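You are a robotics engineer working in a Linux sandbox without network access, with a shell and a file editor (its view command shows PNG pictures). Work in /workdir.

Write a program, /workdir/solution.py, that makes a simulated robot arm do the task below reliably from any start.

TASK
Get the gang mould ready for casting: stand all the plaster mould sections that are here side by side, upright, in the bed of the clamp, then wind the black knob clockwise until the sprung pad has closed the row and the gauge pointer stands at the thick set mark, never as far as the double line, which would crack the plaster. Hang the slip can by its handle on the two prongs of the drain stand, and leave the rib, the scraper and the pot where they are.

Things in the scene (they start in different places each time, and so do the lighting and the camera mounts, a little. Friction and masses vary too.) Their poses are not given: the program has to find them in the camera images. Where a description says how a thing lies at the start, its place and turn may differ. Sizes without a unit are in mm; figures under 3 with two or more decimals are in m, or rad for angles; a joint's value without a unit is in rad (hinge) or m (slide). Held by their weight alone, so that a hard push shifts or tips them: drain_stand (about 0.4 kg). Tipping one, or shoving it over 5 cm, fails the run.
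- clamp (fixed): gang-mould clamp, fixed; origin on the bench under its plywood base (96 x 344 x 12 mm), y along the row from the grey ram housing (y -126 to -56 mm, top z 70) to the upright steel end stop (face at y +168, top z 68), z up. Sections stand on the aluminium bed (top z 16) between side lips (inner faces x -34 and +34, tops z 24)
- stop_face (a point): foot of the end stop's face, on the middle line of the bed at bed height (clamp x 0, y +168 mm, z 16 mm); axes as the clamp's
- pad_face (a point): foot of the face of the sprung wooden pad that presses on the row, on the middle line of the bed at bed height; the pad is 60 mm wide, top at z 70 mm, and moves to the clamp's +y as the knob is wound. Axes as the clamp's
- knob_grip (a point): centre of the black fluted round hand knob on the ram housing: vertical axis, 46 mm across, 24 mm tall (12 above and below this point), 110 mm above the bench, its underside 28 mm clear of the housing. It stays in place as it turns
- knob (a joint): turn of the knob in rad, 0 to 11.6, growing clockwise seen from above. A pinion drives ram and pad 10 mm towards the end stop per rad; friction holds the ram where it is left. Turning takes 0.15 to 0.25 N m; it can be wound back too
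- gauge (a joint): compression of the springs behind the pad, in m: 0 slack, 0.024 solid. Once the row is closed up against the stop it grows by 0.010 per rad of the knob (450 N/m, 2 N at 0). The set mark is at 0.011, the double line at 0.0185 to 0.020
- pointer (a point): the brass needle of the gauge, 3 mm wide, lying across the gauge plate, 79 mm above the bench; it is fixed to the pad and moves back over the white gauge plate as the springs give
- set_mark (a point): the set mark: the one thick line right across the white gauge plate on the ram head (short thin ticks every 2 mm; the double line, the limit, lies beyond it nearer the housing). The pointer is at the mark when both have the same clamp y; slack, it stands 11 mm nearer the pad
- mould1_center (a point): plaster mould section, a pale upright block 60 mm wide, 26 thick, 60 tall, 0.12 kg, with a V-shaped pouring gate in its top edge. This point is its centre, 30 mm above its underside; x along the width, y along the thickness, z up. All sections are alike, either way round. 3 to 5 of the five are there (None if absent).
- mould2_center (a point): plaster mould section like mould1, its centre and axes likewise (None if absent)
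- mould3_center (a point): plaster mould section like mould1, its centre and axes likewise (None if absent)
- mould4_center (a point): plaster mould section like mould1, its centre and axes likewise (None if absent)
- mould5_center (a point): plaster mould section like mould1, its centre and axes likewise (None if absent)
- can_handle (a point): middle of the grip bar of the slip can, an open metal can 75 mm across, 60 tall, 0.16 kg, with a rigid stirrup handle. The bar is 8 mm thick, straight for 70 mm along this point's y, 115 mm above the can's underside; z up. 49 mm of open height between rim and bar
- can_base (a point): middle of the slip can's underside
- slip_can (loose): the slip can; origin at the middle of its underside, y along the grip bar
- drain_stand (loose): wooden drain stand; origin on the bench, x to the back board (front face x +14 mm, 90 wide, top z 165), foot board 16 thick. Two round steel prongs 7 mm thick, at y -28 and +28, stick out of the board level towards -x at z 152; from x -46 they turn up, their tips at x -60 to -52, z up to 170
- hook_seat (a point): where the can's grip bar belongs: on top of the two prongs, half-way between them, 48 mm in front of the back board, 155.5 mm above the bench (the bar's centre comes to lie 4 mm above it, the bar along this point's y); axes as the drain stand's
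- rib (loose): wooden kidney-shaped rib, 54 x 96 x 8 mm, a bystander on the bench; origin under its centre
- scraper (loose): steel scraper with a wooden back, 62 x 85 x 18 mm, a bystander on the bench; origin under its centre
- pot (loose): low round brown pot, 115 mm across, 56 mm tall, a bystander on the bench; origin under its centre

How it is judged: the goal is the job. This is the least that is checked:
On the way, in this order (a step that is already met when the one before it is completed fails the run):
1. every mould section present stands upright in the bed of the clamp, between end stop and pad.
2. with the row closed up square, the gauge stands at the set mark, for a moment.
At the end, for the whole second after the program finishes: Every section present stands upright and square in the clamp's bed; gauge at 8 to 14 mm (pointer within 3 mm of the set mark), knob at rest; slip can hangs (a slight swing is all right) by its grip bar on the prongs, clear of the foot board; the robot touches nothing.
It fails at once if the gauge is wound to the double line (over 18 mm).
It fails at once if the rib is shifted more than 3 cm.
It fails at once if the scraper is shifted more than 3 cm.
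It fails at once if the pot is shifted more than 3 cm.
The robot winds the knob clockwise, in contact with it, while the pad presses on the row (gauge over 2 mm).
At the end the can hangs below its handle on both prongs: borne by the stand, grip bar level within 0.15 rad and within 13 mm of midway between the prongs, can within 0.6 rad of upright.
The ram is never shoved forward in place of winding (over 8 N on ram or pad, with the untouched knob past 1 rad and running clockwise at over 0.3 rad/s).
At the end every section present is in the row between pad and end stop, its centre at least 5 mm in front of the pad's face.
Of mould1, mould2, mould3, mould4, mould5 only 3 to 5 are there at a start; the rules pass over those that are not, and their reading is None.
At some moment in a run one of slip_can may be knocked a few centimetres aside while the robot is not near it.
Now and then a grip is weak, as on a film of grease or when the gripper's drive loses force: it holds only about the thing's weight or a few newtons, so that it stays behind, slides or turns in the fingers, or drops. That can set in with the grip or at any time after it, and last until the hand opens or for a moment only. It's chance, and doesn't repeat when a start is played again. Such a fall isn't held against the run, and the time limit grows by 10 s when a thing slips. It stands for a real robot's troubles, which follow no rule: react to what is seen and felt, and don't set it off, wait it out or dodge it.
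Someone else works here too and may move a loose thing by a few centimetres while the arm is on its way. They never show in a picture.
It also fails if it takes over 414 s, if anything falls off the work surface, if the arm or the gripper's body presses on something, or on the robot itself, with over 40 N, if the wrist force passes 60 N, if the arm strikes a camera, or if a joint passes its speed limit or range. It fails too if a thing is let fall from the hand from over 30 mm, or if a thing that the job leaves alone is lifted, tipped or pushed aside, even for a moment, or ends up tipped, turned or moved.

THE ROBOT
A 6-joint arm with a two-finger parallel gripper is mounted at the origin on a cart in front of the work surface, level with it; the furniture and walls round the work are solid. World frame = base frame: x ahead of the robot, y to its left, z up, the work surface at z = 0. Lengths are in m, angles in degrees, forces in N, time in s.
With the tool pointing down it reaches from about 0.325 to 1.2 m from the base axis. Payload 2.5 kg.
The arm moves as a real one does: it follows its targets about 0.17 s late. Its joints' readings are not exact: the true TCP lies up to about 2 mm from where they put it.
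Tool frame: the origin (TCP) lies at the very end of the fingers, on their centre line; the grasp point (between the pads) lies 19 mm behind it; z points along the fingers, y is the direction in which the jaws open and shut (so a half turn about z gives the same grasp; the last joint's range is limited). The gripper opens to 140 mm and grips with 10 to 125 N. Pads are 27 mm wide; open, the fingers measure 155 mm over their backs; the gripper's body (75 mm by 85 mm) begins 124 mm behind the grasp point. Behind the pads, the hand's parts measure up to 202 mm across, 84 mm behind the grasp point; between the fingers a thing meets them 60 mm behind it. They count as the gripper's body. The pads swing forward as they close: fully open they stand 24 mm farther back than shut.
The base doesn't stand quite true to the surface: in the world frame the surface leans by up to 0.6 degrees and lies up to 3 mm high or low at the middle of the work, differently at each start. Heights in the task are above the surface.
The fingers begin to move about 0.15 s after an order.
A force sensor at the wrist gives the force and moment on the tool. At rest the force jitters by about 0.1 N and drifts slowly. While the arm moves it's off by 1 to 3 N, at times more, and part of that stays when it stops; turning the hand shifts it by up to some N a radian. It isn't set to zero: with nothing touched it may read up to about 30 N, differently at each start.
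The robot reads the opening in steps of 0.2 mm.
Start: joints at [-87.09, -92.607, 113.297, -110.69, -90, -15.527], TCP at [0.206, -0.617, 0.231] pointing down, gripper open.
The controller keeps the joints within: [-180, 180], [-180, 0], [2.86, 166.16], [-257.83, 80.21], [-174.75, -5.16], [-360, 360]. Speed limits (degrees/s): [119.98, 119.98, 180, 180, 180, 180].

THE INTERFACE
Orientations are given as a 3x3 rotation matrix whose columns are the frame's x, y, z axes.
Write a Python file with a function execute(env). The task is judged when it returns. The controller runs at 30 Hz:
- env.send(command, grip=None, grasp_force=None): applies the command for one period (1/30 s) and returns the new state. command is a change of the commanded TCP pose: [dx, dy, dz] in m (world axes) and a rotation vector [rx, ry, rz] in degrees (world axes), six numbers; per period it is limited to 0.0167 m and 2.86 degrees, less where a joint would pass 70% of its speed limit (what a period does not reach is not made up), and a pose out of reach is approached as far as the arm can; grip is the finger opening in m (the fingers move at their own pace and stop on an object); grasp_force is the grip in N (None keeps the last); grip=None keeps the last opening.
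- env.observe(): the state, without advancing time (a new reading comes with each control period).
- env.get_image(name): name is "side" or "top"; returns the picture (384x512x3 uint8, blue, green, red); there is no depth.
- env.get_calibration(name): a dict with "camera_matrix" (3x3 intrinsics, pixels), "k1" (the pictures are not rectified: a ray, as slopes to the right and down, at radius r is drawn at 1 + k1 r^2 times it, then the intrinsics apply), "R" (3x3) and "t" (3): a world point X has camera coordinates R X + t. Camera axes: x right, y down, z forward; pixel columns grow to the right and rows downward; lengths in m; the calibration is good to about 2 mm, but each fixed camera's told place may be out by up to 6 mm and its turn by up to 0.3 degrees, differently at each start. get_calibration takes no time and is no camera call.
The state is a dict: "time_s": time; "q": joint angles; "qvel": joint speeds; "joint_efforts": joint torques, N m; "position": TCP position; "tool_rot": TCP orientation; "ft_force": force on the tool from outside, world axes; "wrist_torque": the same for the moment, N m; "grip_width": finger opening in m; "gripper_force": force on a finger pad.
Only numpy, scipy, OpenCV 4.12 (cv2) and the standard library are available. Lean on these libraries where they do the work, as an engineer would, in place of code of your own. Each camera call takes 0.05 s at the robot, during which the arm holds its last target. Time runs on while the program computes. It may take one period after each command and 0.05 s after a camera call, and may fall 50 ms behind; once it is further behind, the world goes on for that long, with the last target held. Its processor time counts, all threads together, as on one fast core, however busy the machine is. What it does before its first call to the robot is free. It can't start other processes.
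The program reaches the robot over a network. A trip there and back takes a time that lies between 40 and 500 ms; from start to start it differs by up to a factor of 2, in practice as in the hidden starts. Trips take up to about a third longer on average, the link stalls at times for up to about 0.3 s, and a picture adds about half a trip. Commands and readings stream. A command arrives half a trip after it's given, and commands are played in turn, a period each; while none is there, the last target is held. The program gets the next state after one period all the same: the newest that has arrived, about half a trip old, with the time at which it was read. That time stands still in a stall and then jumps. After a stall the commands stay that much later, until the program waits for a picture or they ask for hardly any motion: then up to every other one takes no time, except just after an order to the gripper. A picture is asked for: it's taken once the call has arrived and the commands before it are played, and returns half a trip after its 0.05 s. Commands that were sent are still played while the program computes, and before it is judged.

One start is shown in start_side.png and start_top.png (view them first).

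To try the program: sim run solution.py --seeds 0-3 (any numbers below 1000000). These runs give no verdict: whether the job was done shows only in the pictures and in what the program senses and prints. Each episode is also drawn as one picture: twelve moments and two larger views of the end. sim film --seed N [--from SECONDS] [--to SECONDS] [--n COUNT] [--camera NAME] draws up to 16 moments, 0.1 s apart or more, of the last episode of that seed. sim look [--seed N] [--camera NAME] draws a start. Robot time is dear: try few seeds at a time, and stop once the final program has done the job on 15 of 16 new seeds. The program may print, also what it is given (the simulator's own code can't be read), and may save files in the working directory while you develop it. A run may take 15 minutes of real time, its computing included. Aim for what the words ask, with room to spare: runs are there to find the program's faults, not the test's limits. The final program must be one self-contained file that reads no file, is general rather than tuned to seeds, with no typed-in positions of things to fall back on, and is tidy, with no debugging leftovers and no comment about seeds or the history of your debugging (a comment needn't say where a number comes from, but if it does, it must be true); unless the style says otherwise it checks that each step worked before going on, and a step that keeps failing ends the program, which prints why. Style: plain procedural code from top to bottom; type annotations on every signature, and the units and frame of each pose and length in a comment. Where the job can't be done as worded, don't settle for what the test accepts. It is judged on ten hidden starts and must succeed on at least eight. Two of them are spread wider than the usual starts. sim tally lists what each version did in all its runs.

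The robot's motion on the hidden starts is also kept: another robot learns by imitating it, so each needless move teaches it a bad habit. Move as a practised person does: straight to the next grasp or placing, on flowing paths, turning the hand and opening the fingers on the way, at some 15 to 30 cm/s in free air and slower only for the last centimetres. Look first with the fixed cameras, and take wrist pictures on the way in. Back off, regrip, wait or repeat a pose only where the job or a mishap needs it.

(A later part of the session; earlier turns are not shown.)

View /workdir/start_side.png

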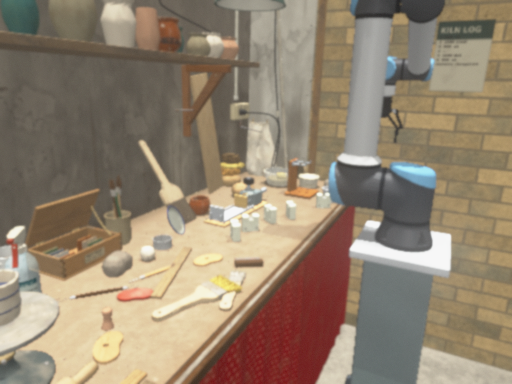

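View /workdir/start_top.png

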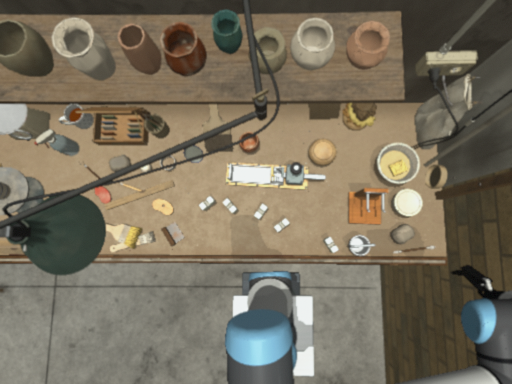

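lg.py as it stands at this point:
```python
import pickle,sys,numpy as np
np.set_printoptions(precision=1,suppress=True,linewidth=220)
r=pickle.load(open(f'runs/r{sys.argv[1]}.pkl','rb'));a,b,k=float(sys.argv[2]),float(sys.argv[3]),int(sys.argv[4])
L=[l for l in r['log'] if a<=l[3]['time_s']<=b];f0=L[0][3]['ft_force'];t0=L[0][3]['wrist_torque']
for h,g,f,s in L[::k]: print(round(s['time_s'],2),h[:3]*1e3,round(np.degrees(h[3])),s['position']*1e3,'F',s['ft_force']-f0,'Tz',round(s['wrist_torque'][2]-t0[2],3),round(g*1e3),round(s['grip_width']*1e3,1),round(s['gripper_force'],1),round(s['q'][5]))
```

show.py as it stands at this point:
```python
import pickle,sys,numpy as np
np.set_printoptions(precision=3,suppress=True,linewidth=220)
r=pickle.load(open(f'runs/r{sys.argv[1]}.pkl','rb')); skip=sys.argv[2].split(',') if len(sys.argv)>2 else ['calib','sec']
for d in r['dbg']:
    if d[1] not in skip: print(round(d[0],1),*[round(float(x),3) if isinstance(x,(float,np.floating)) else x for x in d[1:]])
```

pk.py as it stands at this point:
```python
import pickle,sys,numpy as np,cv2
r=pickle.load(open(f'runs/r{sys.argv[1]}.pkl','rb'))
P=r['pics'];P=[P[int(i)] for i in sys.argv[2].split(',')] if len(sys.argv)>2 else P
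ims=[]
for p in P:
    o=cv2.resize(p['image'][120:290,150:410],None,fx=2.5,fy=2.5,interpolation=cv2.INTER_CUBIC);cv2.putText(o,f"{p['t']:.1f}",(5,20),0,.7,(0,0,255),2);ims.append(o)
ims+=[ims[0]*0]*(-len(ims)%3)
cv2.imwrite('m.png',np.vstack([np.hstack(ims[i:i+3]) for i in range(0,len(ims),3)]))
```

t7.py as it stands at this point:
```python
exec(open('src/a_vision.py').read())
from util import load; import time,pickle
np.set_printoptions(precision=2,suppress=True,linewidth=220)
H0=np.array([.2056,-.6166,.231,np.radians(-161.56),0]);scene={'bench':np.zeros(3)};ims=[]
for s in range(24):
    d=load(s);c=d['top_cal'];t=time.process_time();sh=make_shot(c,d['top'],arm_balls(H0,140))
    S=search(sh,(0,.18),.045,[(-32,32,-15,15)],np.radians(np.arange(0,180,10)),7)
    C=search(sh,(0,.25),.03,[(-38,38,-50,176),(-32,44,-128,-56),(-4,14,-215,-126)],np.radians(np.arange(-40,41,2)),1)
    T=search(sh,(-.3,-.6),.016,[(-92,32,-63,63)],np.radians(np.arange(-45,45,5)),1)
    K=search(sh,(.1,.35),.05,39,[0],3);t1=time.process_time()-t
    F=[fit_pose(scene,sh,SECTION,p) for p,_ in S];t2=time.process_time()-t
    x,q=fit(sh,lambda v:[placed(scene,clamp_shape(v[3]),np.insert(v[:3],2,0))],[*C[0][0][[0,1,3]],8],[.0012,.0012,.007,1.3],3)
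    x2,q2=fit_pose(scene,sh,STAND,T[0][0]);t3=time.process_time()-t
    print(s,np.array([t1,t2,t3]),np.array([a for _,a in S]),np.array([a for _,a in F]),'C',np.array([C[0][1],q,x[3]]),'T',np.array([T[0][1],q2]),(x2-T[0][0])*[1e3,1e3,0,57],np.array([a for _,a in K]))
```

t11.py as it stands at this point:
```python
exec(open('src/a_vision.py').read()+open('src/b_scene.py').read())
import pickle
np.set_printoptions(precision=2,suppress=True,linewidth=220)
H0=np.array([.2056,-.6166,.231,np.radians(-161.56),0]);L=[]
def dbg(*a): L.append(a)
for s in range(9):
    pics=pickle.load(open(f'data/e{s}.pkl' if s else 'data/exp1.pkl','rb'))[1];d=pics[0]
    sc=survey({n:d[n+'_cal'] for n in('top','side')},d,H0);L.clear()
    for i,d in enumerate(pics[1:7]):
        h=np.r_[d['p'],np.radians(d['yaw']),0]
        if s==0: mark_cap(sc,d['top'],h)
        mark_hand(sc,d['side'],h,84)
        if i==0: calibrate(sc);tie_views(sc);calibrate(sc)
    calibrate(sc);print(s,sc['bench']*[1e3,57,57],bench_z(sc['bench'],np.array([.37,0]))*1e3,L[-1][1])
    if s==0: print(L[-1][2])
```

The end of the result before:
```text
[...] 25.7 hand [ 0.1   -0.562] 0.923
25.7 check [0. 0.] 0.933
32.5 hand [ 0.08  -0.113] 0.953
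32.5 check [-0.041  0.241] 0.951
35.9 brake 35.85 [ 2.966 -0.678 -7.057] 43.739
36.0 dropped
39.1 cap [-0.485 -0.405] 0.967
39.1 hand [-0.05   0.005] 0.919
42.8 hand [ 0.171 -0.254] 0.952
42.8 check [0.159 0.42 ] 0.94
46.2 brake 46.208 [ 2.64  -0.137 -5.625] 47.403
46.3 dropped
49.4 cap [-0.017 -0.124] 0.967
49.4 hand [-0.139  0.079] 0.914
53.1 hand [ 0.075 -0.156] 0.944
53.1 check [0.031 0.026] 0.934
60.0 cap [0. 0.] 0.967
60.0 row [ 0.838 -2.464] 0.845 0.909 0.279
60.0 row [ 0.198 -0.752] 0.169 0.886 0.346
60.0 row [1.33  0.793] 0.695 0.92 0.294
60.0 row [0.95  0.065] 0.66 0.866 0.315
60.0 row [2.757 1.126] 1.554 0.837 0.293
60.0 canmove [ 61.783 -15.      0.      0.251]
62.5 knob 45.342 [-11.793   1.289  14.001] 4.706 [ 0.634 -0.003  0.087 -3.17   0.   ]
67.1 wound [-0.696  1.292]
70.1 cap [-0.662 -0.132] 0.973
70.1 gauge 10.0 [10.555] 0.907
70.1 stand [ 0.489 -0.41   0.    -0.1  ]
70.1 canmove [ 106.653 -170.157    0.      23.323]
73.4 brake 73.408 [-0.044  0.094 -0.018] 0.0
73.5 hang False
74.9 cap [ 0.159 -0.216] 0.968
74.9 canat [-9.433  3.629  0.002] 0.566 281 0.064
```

```bash
cd /workdir; python3 lg.py 4 40.9 42.8 2; echo; python3 lg.py 1 8 10.3 3; echo; python3 lg.py 1 26.3 28.8 3; echo; python3 lg.py 5 34.5 36.3 3; python3 show.py 5 | tail -12; python3 pk.py 5 0,8,11,14,15,16
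```

View /workdir/m.png

```text
40.9 [ 632.  -103.    90.5] -454 [ 632.3 -103.3   91.1] F [0. 0. 0.] Tz 0.0 0 45.3 14.5 293
40.92 [ 632.  -103.    90.5] -456 [ 632.3 -103.3   91.1] F [-0.6 -0.5  0.1] Tz -0.005 0 45.3 14.5 295
40.99 [ 632.  -103.    90.5] -458 [ 632.3 -103.2   91.1] F [-0.5 -0.5  0.1] Tz 0.007 0 45.3 14.4 300
41.12 [ 632.  -103.    90.5] -459 [ 632.3 -103.2   91.1] F [-0.4  0.  -1.2] Tz 0.016 0 45.3 14.4 310
41.19 [ 632.  -103.    90.5] -460 [ 632.3 -103.2   91.1] F [ 0.1 -0.5 -0.7] Tz 0.032 0 45.3 14.4 315
41.26 [ 632.  -103.    90.5] -460 [ 632.3 -103.2   91.1] F [ 1.2 -1.1 -0.6] Tz 0.028 0 45.3 14.4 320
41.3 [ 632.  -103.    90.5] -460 [ 632.3 -103.1   91.1] F [ 0.9 -0.4 -0.5] Tz 0.031 0 45.3 14.4 323
41.37 [ 632.  -103.    90.5] -460 [ 632.3 -103.1   91.1] F [ 1.2 -1.2 -0.2] Tz 0.041 0 45.3 14.3 328
41.44 [ 632.  -103.    90.5] -460 [ 632.3 -103.1   91.1] F [ 0.3 -0.6 -1.1] Tz 0.046 0 45.3 14.3 332
41.51 [ 632.  -103.    90.5] -460 [ 632.3 -103.1   91.1] F [ 0.4 -0.4 -0.8] Tz 0.046 0 45.3 14.3 336
41.58 [ 632.  -103.    90.5] -460 [ 632.3 -103.1   91.1] F [-0.3 -0.1 -1.1] Tz 0.049 64 45.3 14.3 339
41.63 [ 632.  -103.    90.5] -460 [ 632.3 -103.1   91.1] F [-0.3  0.3 -0.9] Tz 0.052 64 45.3 14.3 340
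41.67 [ 632.  -103.    90.5] -460 [ 632.3 -103.1   91.1] F [-0.8  0.  -0.8] Tz 0.051 64 45.3 14.3 342
41.74 [ 632.  -103.    90.5] -460 [ 632.3 -103.1   91.1] F [-0.4  0.6 -0.7] Tz 0.052 64 45.3 14.3 343
41.82 [ 632.  -103.    90.6] -460 [ 632.3 -103.1   91.2] F [-0.3  0.1 -1. ] Tz 0.048 44 45.3 14.3 344
41.91 [ 632.  -103.    92.4] -460 [ 632.3 -103.1   91.1] F [-0.5 -0.6 -0.5] Tz 0.052 44 45.3 14.3 345
41.98 [ 632.  -103.    98.7] -460 [ 632.3 -103.1   91.1] F [-0.7 -0.2 -0.4] Tz 0.057 44 45.3 14.4 345
42.06 [ 631.9 -103.2  110.8] -460 [ 632.3 -103.1   91.1] F [-0.8 -0.4 -0.5] Tz 0.063 44 45.3 14.4 345
42.12 [ 630.1 -104.9  125.3] -460 [ 632.3 -103.1   91. ] F [  4.7  -3.6 -12.5] Tz -0.133 44 49.5 0.0 345
42.18 [ 624.9 -109.9  136.6] -461 [ 632.1 -103.    90.7] F [  4.4  -3.1 -12.6] Tz -0.142 44 63.2 0.0 345
42.24 [ 615.4 -119.1  142.2] -461 [ 632.  -103.    90.6] F [  4.5  -3.2 -12.5] Tz -0.133 44 63.9 0.0 345
42.31 [ 603.  -131.1  143.6] -462 [ 632.  -103.    90.6] F [  4.5  -3.  -12.5] Tz -0.131 44 63.9 0.0 345
42.38 [ 589.8 -143.9  144.3] -463 [ 631.9 -103.    91.1] F [  4.   -2.8 -13.2] Tz -0.147 44 60.0 0.0 345
42.45 [ 576.8 -156.5  146.7] -465 [ 631.8 -102.9   93.7] F [  7.4  -3.9 -28. ] Tz -0.136 44 45.3 9.0 345
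42.52 [ 564.4 -168.5  151.9] -465 [ 630.5 -102.7   98.5] F [ 10.7  -7.6 -47.7] Tz -0.115 44 44.9 17.6 345
42.58 [ 557.6 -175.1  155.2] -466 [ 629.1 -102.8  107.5] F [  9.   -0.2 -46.6] Tz -0.131 44 44.7 17.6 345

8.02 [ 507.3 -196.6   28.4] -182 [ 507.2 -196.5   41.2] F [0. 0. 0.] Tz 0.0 0 84.0 0.0 52
8.06 [ 507.3 -196.6   28.4] -182 [ 507.2 -196.6   37.7] F [-0.3  0.4 -0.9] Tz -0.017 0 84.0 0.0 52
8.16 [ 507.3 -196.6   28.4] -182 [ 507.1 -196.6   31.9] F [ 0.8 -0.7 -1.1] Tz -0.012 0 84.0 0.0 52
8.31 [ 507.3 -196.6   28.4] -182 [ 507.1 -196.6   28.9] F [ 0.1 -0.5 -0.5] Tz -0.003 0 72.1 0.0 52
8.41 [ 507.3 -196.6   28.4] -182 [ 507.4 -196.8   28.7] F [-1.3  1.   7.8] Tz -0.035 0 59.5 12.8 52
8.51 [ 507.3 -196.6   28.4] -182 [ 507.4 -196.8   28.7] F [-3.2  2.  11.1] Tz -0.064 0 59.5 13.0 52
8.62 [ 507.3 -196.6   30.2] -182 [ 507.4 -196.8   28.6] F [ 1.3 -0.8  0.9] Tz -0.012 0 59.5 12.6 52
8.72 [ 507.3 -196.6   37.2] -182 [ 507.4 -196.8   28.5] F [ 1.2 -0.8  0.9] Tz -0.003 0 59.5 12.6 52
8.82 [ 507.3 -196.6   48.4] -182 [ 507.4 -196.8   28.5] F [ 1.2 -0.8  1. ] Tz -0.01 0 59.5 12.6 52
8.93 [ 507.3 -195.8   60. ] -182 [ 507.4 -196.8   28.5] F [ 1.1 -0.8  0.9] Tz 0.005 0 59.5 12.6 52
8.99 [ 507.4 -187.6   68.5] -181 [ 507.4 -196.8   28.5] F [ 1.2 -0.7  0.9] Tz -0.01 0 59.5 12.6 52
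9.09 [ 507.8 -166.6   71.5] -181 [ 507.4 -196.8   28.5] F [ 1.1 -0.9  0.6] Tz -0.016 0 59.5 12.6 52
9.22 [ 508.2 -139.1   71.7] -180 [ 507.2 -196.6   29.2] F [ 0.6 -0.7 -1.6] Tz -0.005 0 59.5 12.3 52
9.3 [ 508.7 -111.1   71.7] -179 [ 507.  -196.5   31.9] F [ 0.8 -0.3 -2.1] Tz -0.002 0 59.5 12.2 52
9.38 [509.2 -83.1  71.7] -177 [ 507.  -196.4   37.7] F [-0.4 -0.9 -2.1] Tz -0.007 0 59.5 12.2 52
9.48 [509.7 -55.1  71.7] -176 [ 507.2 -196.4   47.6] F [ 0.2 -0.6 -2. ] Tz -0.018 0 59.3 12.2 52
9.58 [510.1 -27.1  71.7] -175 [ 507.4 -194.4   58.1] F [ 1.7 -1.   1.4] Tz -0.021 0 52.7 0.0 52
9.69 [510.5  -7.5  71.7] -175 [ 507.8 -183.8   66.5] F [ 0.8 -2.5  0.5] Tz -0.014 0 8.9 0.2 53
9.79 [510.5  -5.7  71.7] -175 [ 508.4 -164.2   70.1] F [ 0.5 -2.7  1.6] Tz -0.012 84 0.0 0.0 54
9.91 [510.5  -5.7  71.7] -175 [ 508.9 -134.6   71.3] F [ 0.4 -0.9 -0.6] Tz -0.015 84 0.0 0.0 55
10.01 [510.5  -5.7  71.7] -175 [ 509.5 -107.4   71.7] F [ 0.7 -0.5 -0.1] Tz -0.019 84 0.0 0.0 57
10.12 [510.5  -5.7  73.6] -175 [510.  -74.9  71.7] F [ 1.4 -1.   0.3] Tz -0.013 84 0.0 0.0 59
10.22 [510.5  -5.7  85.3] -175 [510.5 -49.4  71.7] F [ 1.2 -0.7  1.5] Tz -0.025 84 0.0 0.0 61
10.29 [510.5  -5.7 109.1] -175 [510.6 -31.1  71.7] F [ 2.3 -0.5  0.2] Tz -0.024 84 0.0 0.0 62

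26.34 [467.8 200.2  28. ] -233 [468.  200.2  59. ] F [0. 0. 0.] Tz 0.0 0 84.0 0.0 146
26.44 [467.8 200.2  28. ] -233 [467.9 200.2  46.8] F [-0.4 -0.1 -0.3] Tz -0.008 0 84.0 0.0 146
26.56 [467.8 200.2  28. ] -233 [467.7 200.2  35.8] F [-0.9 -0.5 -1.1] Tz -0.021 0 84.0 0.0 146
26.64 [467.8 200.2  28. ] -233 [467.6 200.2  31.3] F [-0.2 -0.2  0.2] Tz -0.007 0 84.0 0.0 146
26.73 [467.8 200.2  28. ] -233 [467.6 200.2  29.1] F [-0.6 -0.4  0.4] Tz -0.011 0 83.1 0.0 146
26.8 [467.8 200.2  28. ] -233 [467.7 200.2  28.5] F [-0.5 -0.4  0.4] Tz -0.009 0 68.0 0.0 146
26.95 [467.8 200.2  28. ] -233 [468.1 200.2  28.4] F [-4.1 -0.9 11.2] Tz 0.049 0 59.5 13.1 146
27.03 [467.8 200.2  28. ] -233 [468.1 200.2  28.4] F [-0.3  2.   1.9] Tz -0.004 0 59.5 12.5 146
27.13 [467.8 200.2  28.2] -233 [468.  200.2  28.2] F [ 0.4 -1.   1.7] Tz -0.014 0 59.5 12.6 146
27.25 [467.8 200.2  31.5] -233 [468.  200.2  28.1] F [ 0.3 -0.9  1.7] Tz -0.011 0 59.5 12.7 146
27.35 [467.8 200.2  40.2] -233 [468.  200.2  28.1] F [ 0.3 -1.   1.8] Tz -0.004 0 59.5 12.7 146
27.46 [467.8 200.2  52. ] -233 [468.  200.2  28.1] F [ 0.3 -1.   1.7] Tz -0.011 0 59.5 12.7 146
27.55 [468.2 199.3  63.2] -233 [468.  200.2  28.1] F [ 0.4 -0.9  1.5] Tz -0.012 0 59.5 11.5 146
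27.64 [470.7 193.8  70.2] -230 [468.  200.2  28.1] F [ 0.4 -0.8  1.4] Tz -0.012 0 59.5 11.2 146
27.73 [475.9 182.4  72.1] -223 [467.9 200.2  28.2] F [-0.  -0.4 -0.3] Tz -0.012 0 59.5 11.1 146
27.79 [482.  169.1  72.1] -215 [467.7 200.2  28.4] F [-0.4 -0.5 -0.7] Tz -0.015 0 59.5 11.0 146
27.89 [488.1 155.8  72.1] -207 [467.6 200.2  31.2] F [-0.3 -0.3 -1.4] Tz -0.009 0 59.5 10.3 146
27.92 [494.2 142.4  72.1] -200 [467.5 200.2  32.5] F [-0.6 -0.5 -1.2] Tz -0.019 0 59.5 10.0 146
28.02 [500.3 129.   72.1] -192 [467.6 200.2  40.4] F [-0.1  0.  -0.6] Tz -0.012 0 59.5 8.3 146
28.18 [506.4 115.6  72.1] -184 [468.2 199.4  56.9] F [-4.   4.8  3.3] Tz -0.01 0 57.7 7.2 146
28.27 [512.2 104.   72.1] -177 [470.2 195.7  65.5] F [-0.9  0.1  2.1] Tz -0.013 0 17.6 0.6 143
28.32 [513.5 101.4  72.1] -176 [471.6 192.7  67.8] F [-0.3 -0.2  1. ] Tz -0.015 84 2.3 0.0 141
28.42 [513.5 101.4  72.1] -176 [476.1 182.7  70.8] F [-0.1 -0.5  0.9] Tz -0.012 84 0.0 0.0 134
28.62 [513.5 101.4  72.1] -176 [487.1 158.3  72. ] F [-0.8 -0.9  0.5] Tz -0.022 84 0.0 0.0 117
28.73 [513.5 101.4  72.7] -176 [494.1 143.   72.1] F [-0.4 -0.5  0.9] Tz -0.04 84 0.0 0.0 106

34.52 [508.5 -56.3  25.4] -115 [508.3 -56.3  29. ] F [0. 0. 0.] Tz 0.0 0 84.0 0.0 -2
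34.65 [508.5 -56.3  25.4] -115 [508.4 -56.3  26.2] F [ 0.  -0.1 -0. ] Tz -0.008 0 78.1 0.0 -2
34.73 [508.5 -56.3  25.4] -115 [508.4 -56.3  25.7] F [-2.5 -0.8 12. ] Tz -0.007 0 59.8 11.6 -2
34.83 [508.5 -56.3  25.4] -115 [508.7 -56.4  25.7] F [-2.4  0.4  8.6] Tz 0.007 0 59.8 12.4 -2
34.92 [508.5 -56.3  26.2] -115 [508.6 -56.4  25.6] F [-0.1 -0.8  1.5] Tz -0.009 0 59.5 14.4 -2
35.05 [508.5 -56.3  31.2] -115 [508.5 -56.3  25.4] F [-0.  -0.2  0.5] Tz -0.005 0 60.0 2.4 -2
35.13 [508.5 -56.3  41.4] -115 [508.5 -56.3  25.4] F [-0.  -0.1  0.5] Tz -0.004 0 60.0 2.3 -2
35.23 [508.5 -56.2  53.3] -115 [508.5 -56.3  25.4] F [-0.1 -0.2  0.6] Tz -0.014 0 60.0 2.3 -2
35.35 [509.  -53.6  63.8] -116 [508.5 -56.3  25.4] F [0.1 0.  0.1] Tz -0.009 0 60.0 2.3 -2
35.46 [511.4 -42.6  69.3] -120 [508.3 -56.2  26.5] F [ 0.2  0.2 -0.5] Tz -0.011 0 60.0 2.2 -2
35.57 [515.3 -24.1  70.3] -127 [508.2 -56.2  31.5] F [-0.5 -0.4 -0.5] Tz -0.013 0 60.0 2.0 -2
35.67 [519.7  -3.8  70.3] -135 [508.3 -56.3  40.2] F [-0.7 -0.5  0. ] Tz -0.002 0 60.0 1.7 -2
35.73 [524.   16.5  70.3] -143 [508.5 -56.2  47.1] F [-0.8 -0.1  0.7] Tz 0.002 0 60.0 2.0 -2
35.82 [528.4  36.8  70.3] -150 [508.8 -55.1  55.6] F [0.9 0.6 0.8] Tz -0.023 0 57.0 0.9 -1
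35.92 [532.3  55.   70.3] -157 [509.7 -51.9  62.9] F [-0.  -0.7  0.7] Tz -0.024 0 16.7 0.0 1
36.03 [533.2  59.1  70.3] -159 [512.  -40.9  67.8] F [ 0.8 -0.1 -0.2] Tz -0.045 84 0.0 0.0 6
36.16 [533.2  59.1  70.3] -159 [516.5 -20.3  69.8] F [0.7 0.3 0.4] Tz -0.107 84 0.0 0.0 17
36.23 [533.2  59.1  70.3] -159 [519.6  -6.   70.1] F [ 0.2 -0.6  1.2] Tz -0.15 84 0.0 0.0 24
67.1 wound [-0.696  1.292]
70.1 cap [-0.662 -0.132] 0.973
70.1 gauge 10.0 [10.555] 0.907
70.1 stand [ 0.489 -0.41   0.    -0.1  ]
70.1 can [ 0.539 -0.542  0.     2.4  ] 0.701 0.879
70.1 can [ 0.432 -0.372  0.     2.146] 0.671 0.82
70.1 canmove [ 106.653 -170.157    0.      23.323]
73.4 held 0.0
73.4 brake 73.408 [-0.044  0.094 -0.018] 0.0
73.5 hang False
74.9 cap [ 0.159 -0.216] 0.968
74.9 canat [-9.433  3.629  0.002] 0.566 281 0.064
```

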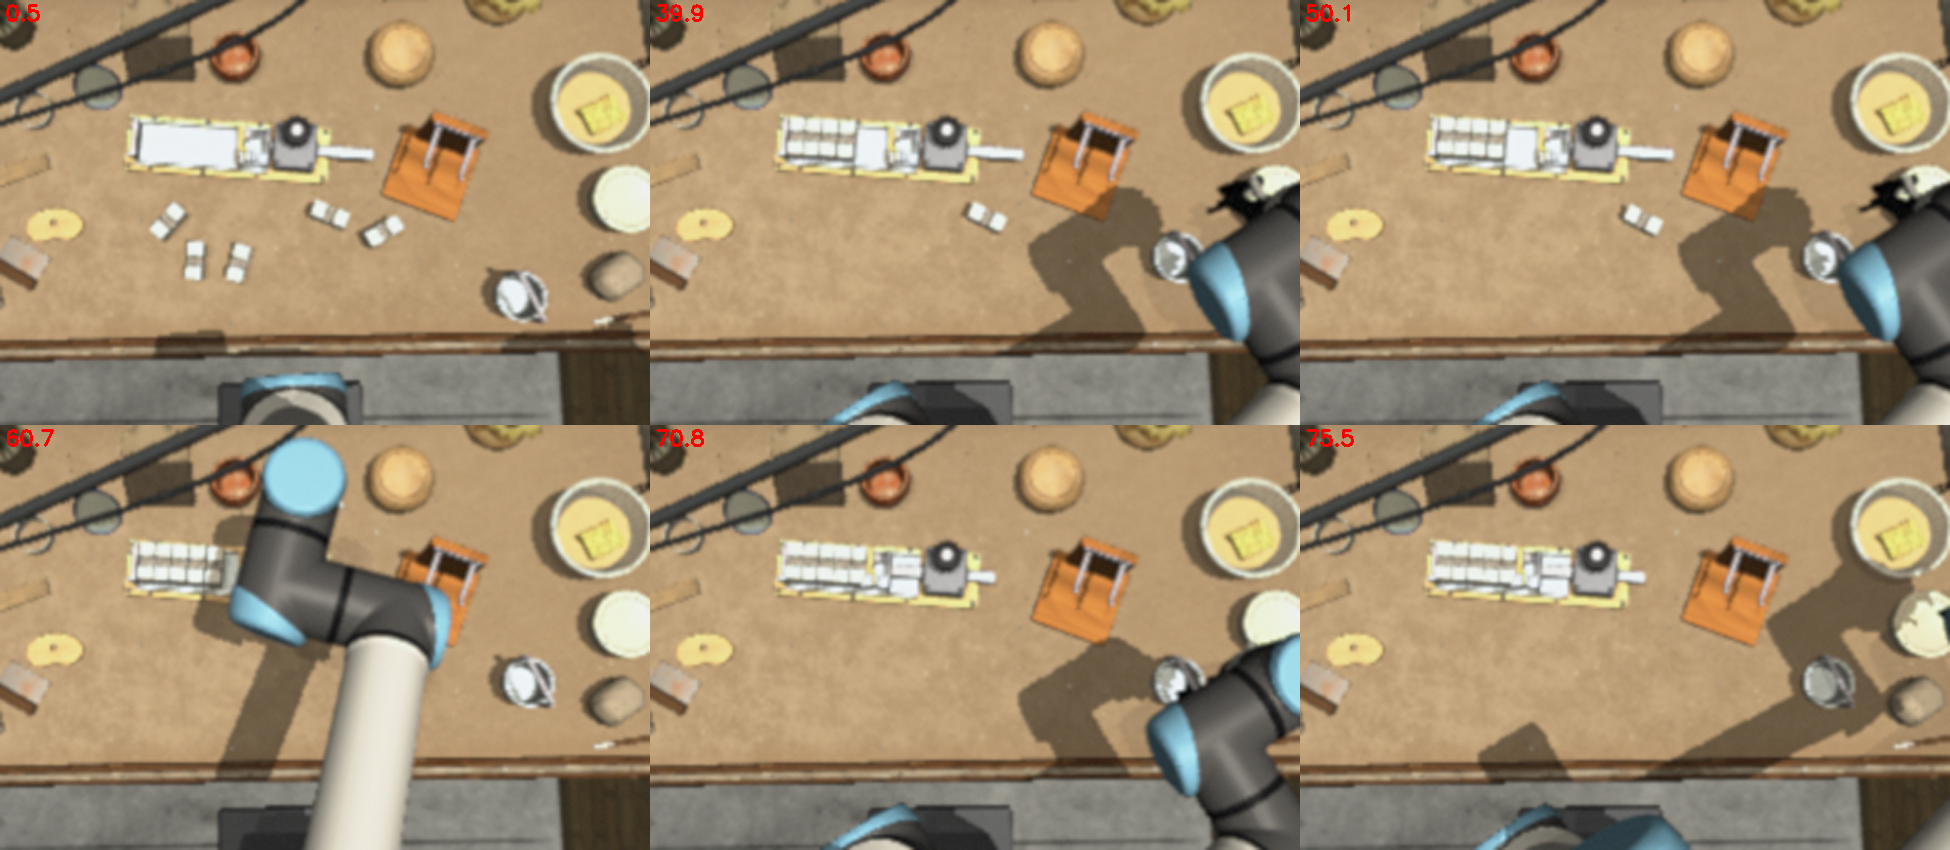

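```bash
cd /workdir; cat > t13.py <<'E'
exec(open('src/a_vision.py').read()+open('src/b_scene.py').read())
import time,pickle,sys,copy
from multiprocessing import Pool
np.set_printoptions(precision=2,suppress=True,linewidth=220)
def dbg(*a): pass
seeds=[int(a) for a in sys.argv[1:]]
R={s:pickle.load(open(f'runs/r{s}.pkl','rb')) for s in seeds}
items=[]
for s,r in R.items():
    for p in r['pics']:
        if p['name']=='top' and p['hand'] is not None:
            raw=p['image'].astype(np.float32);b=2*np.maximum(raw[...,:1]-raw[...,2:],0)
            items.append((s,p['hand'],{"camera":r['scene']['cameras']['top'],"colour":b,"empty":b*0,"hidden":np.zeros((384,512),bool)}))
def sol(h,c,v):
    m=cap_shape();return [{**m,'points':m['points']*MM@turn(arm_heading(h)).T+h[:3]+v@c['R'][:2]}]
keys=['r0','s0','r1','s1','x1','z0'];V=np.zeros((len(items),2));ST=dict(r0=.6,s0=.05,r1=1,s1=.05,x1=1,z0=2)
def one(a):
    i,G,v=a;CG.update(G);s,h,sh=items[i];c=sh['camera']
    v,q=fit(sh,lambda v:sol(h,c,v),v,[.001]*2,3)
    mis,var=comparer(sh,sol(h,c,v));r=mis(sol(h,c,v));J=[]
    for k in keys:
        CG[k]=G[k]+ST[k];a=mis(sol(h,c,v));CG[k]=G[k]-ST[k];b=mis(sol(h,c,v));CG[k]=G[k];J.append((a-b)/2)
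    J=np.array(J).T;S=np.stack([mis(sol(h,c,v+e))-mis(sol(h,c,v-e)) for e in np.eye(2)*.001],1)
    w=(1+(r/12)**2)**-.25;J*=w[:,None];S*=w[:,None];J-=S@np.linalg.lstsq(S,J,rcond=None)[0]
    return v,q,J.T@J,J.T@(r*w)
with Pool(4) as p:
  for it in range(8):
    r=p.map(one,[(i,dict(CG),V[i]) for i in range(len(items))]);V=np.array([a[0] for a in r])
    A=sum(a[2] for a in r);b=sum(a[3] for a in r);dx=-np.linalg.solve(A+np.eye(len(keys))*A.trace()*2e-3,b)
    if it<7:
      for k,x in zip(keys,dx):CG[k]=round(float(CG[k]+np.clip(x,-2,2)*ST[k]),2)
    print(np.mean([a[1] for a in r]).round(4),CG)
truth={}
for s,r in R.items():
    k=[d for d in r['dbg'] if d[1]=='knob'][0];w=[d for d in r['dbg'] if d[1]=='wound'][0];truth[s]=k[5][:2]+w[2]*MM
def ev(a):
    s,g=a;sc=copy.deepcopy(R[s]['scene']);sc['marks']=[m for m in sc['marks'] if m[0]=='side']
    for (t,h,sh),v in zip(items,V):
        if t==s:
            pt=h[:3]+.4*UP;sc['marks'].append(('top',pt+turn(arm_heading(h))@np.array(g)*MM,project(sh['camera'],pt+v@sh['camera']['R'][:2])))
    L=[];globals()['dbg']=lambda *a:L.append(a);calibrate(sc)
    return np.r_[(truth[s]-to_world(sc,sc['clamp'],KNOB)[:2])/MM,L[-1][1],L[-1][2]/.25]
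def res(g):
    return np.concatenate([ev((s,g)) for s in seeds])
for s in seeds: print(s,ev((s,[0,0,0]))[:2])
o=least_squares(res,[0,0,0],lambda g:np.stack([(res(g+e)-res(g-e))/2 for e in np.eye(3)],1),max_nfev=6);print(o.x,o.cost,(res(np.zeros(3))**2).sum()/2,np.sqrt(np.diag(np.linalg.inv(o.jac.T@o.jac))))
for s in seeds: e=ev((s,o.x));print(s,e[:2],e[2:17],e[17:]/4)
E
export OMP_NUM_THREADS=1 OPENBLAS_NUM_THREADS=1; python3 t13.py 7 0 1 2 4 5
```

```text
0.9756 {'r0': 45.71, 'z0': 388.98, 's0': 0.33, 'r1': 42.55, 'z1': 408, 's1': 0.1, 'x0': 0, 'x1': -0.47}
0.9817 {'r0': 45.56, 'z0': 388.92, 's0': 0.34, 'r1': 42.74, 'z1': 408, 's1': 0.12, 'x0': 0, 'x1': -0.36}
0.9819 {'r0': 45.54, 'z0': 388.62, 's0': 0.34, 'r1': 42.79, 'z1': 408, 's1': 0.12, 'x0': 0, 'x1': -0.36}
0.982 {'r0': 45.51, 'z0': 388.58, 's0': 0.35, 'r1': 42.82, 'z1': 408, 's1': 0.12, 'x0': 0, 'x1': -0.22}
0.9821 {'r0': 45.49, 'z0': 388.54, 's0': 0.36, 'r1': 42.82, 'z1': 408, 's1': 0.12, 'x0': 0, 'x1': -0.12}
0.9819 {'r0': 45.47, 'z0': 388.71, 's0': 0.36, 'r1': 42.84, 'z1': 408, 's1': 0.12, 'x0': 0, 'x1': -0.08}
0.982 {'r0': 45.45, 'z0': 388.57, 's0': 0.36, 'r1': 42.85, 'z1': 408, 's1': 0.12, 'x0': 0, 'x1': -0.05}
0.9819 {'r0': 45.45, 'z0': 388.57, 's0': 0.36, 'r1': 42.85, 'z1': 408, 's1': 0.12, 'x0': 0, 'x1': -0.05}
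7 [-2.39  1.44]
0 [-0.54  2.96]
1 [1.43 0.16]
2 [-1.15  2.53]
4 [-0.39  2.5 ]
5 [-0.61  1.42]
[-1.99  1.46  1.75] 58.116547669289076 78.83827453866483 [0.52 0.35 1.75]
7 [-1.37 -0.61] [ 0.52 -0.35  0.11 -0.01  0.45 -0.04  0.06 -0.59 -0.15 -0.47 -0.16  0.29  0.02  0.36  0.93] [ 0.1   0.38  0.   -0.    0.16 -0.22 -0.09 -0.    0.02 -0.16 -0.02 -0.12 -0.38  0.24  0.19  0.14 -0.22 -0.01  0.1  -0.45]
0 [0.52 0.75] [ 0.08  0.07  1.11 -0.39 -1.05  0.15 -1.39 -0.73 -0.13  0.5   1.86 -0.17  0.38 -0.37  1.08] [-0.07  0.05  0.03  0.16 -0.01 -0.06 -0.11 -0.52  0.05 -0.08 -0.04  0.08  0.04  0.16 -0.14  0.05  0.18  0.05  0.03  0.03  0.18 -0.11]
1 [ 2.07 -1.71] [-0.07 -1.18 -0.43 -1.36  1.29  0.63  0.34  0.54 -0.54  0.21  0.32 -0.27  0.06 -0.28 -0.28] [ 0.06  0.14  0.    0.05  0.    0.09  0.   -0.08  0.11  0.1   0.02 -0.37  0.02 -0.01  0.04  0.01  0.03 -0.1  -0.05  0.06 -0.01  0.02  0.06 -0.26 -0.04 -0.04  0.14 -0.08 -0.14  0.25 -0.06  0.04 -0.18  0.   -0.02 -0.14]
2 [-0.14  0.3 ] [ 0.43 -0.15 -0.54 -0.62 -0.89 -0.3  -1.   -1.42  0.19 -1.11  1.05 -0.15 -0.18  0.22  0.62] [ 0.13  0.06  0.02  0.09 -0.07 -0.2  -0.19 -0.11  0.23  0.08 -0.06  0.05  0.06 -0.04  0.06  0.06  0.22  0.21 -0.14 -0.11 -0.14 -0.15  0.1   0.01 -0.    0.03]
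4 [0.55 0.38] [-1.07 -0.27  0.64 -0.59  1.34  0.54 -1.01 -0.88 -0.46  0.12  0.97  0.2   0.62 -0.52 -0.24] [-0.02 -0.2  -0.07 -0.38 -0.1   0.19  0.14  0.09 -0.08  0.09  0.12 -0.12 -0.35 -0.05  0.18 -0.07  0.12  0.08  0.03  0.29  0.05 -0.1 ]
5 [ 0.08 -0.36] [-0.6   0.04  0.66 -0.33  0.19  0.64 -0.36 -0.71 -0.07  0.71 -0.34  0.44 -1.47  0.31  1.05] [ 0.05 -0.17 -0.06 -0.35 -0.02  0.21 -0.06  0.29 -0.06  0.02  0.02 -0.04 -0.15  0.19  0.11 -0.08 -0.07  0.13 -0.01 -0.06  0.02 -0.02 -0.05 -0.02 -0.11  0.05  0.46  0.03 -0.04  0.12 -0.14 -0.11 -0.02 -0.06 -0.08  0.3
  0.01  0.05  0.27 -0.14  0.63 -0.28]
```

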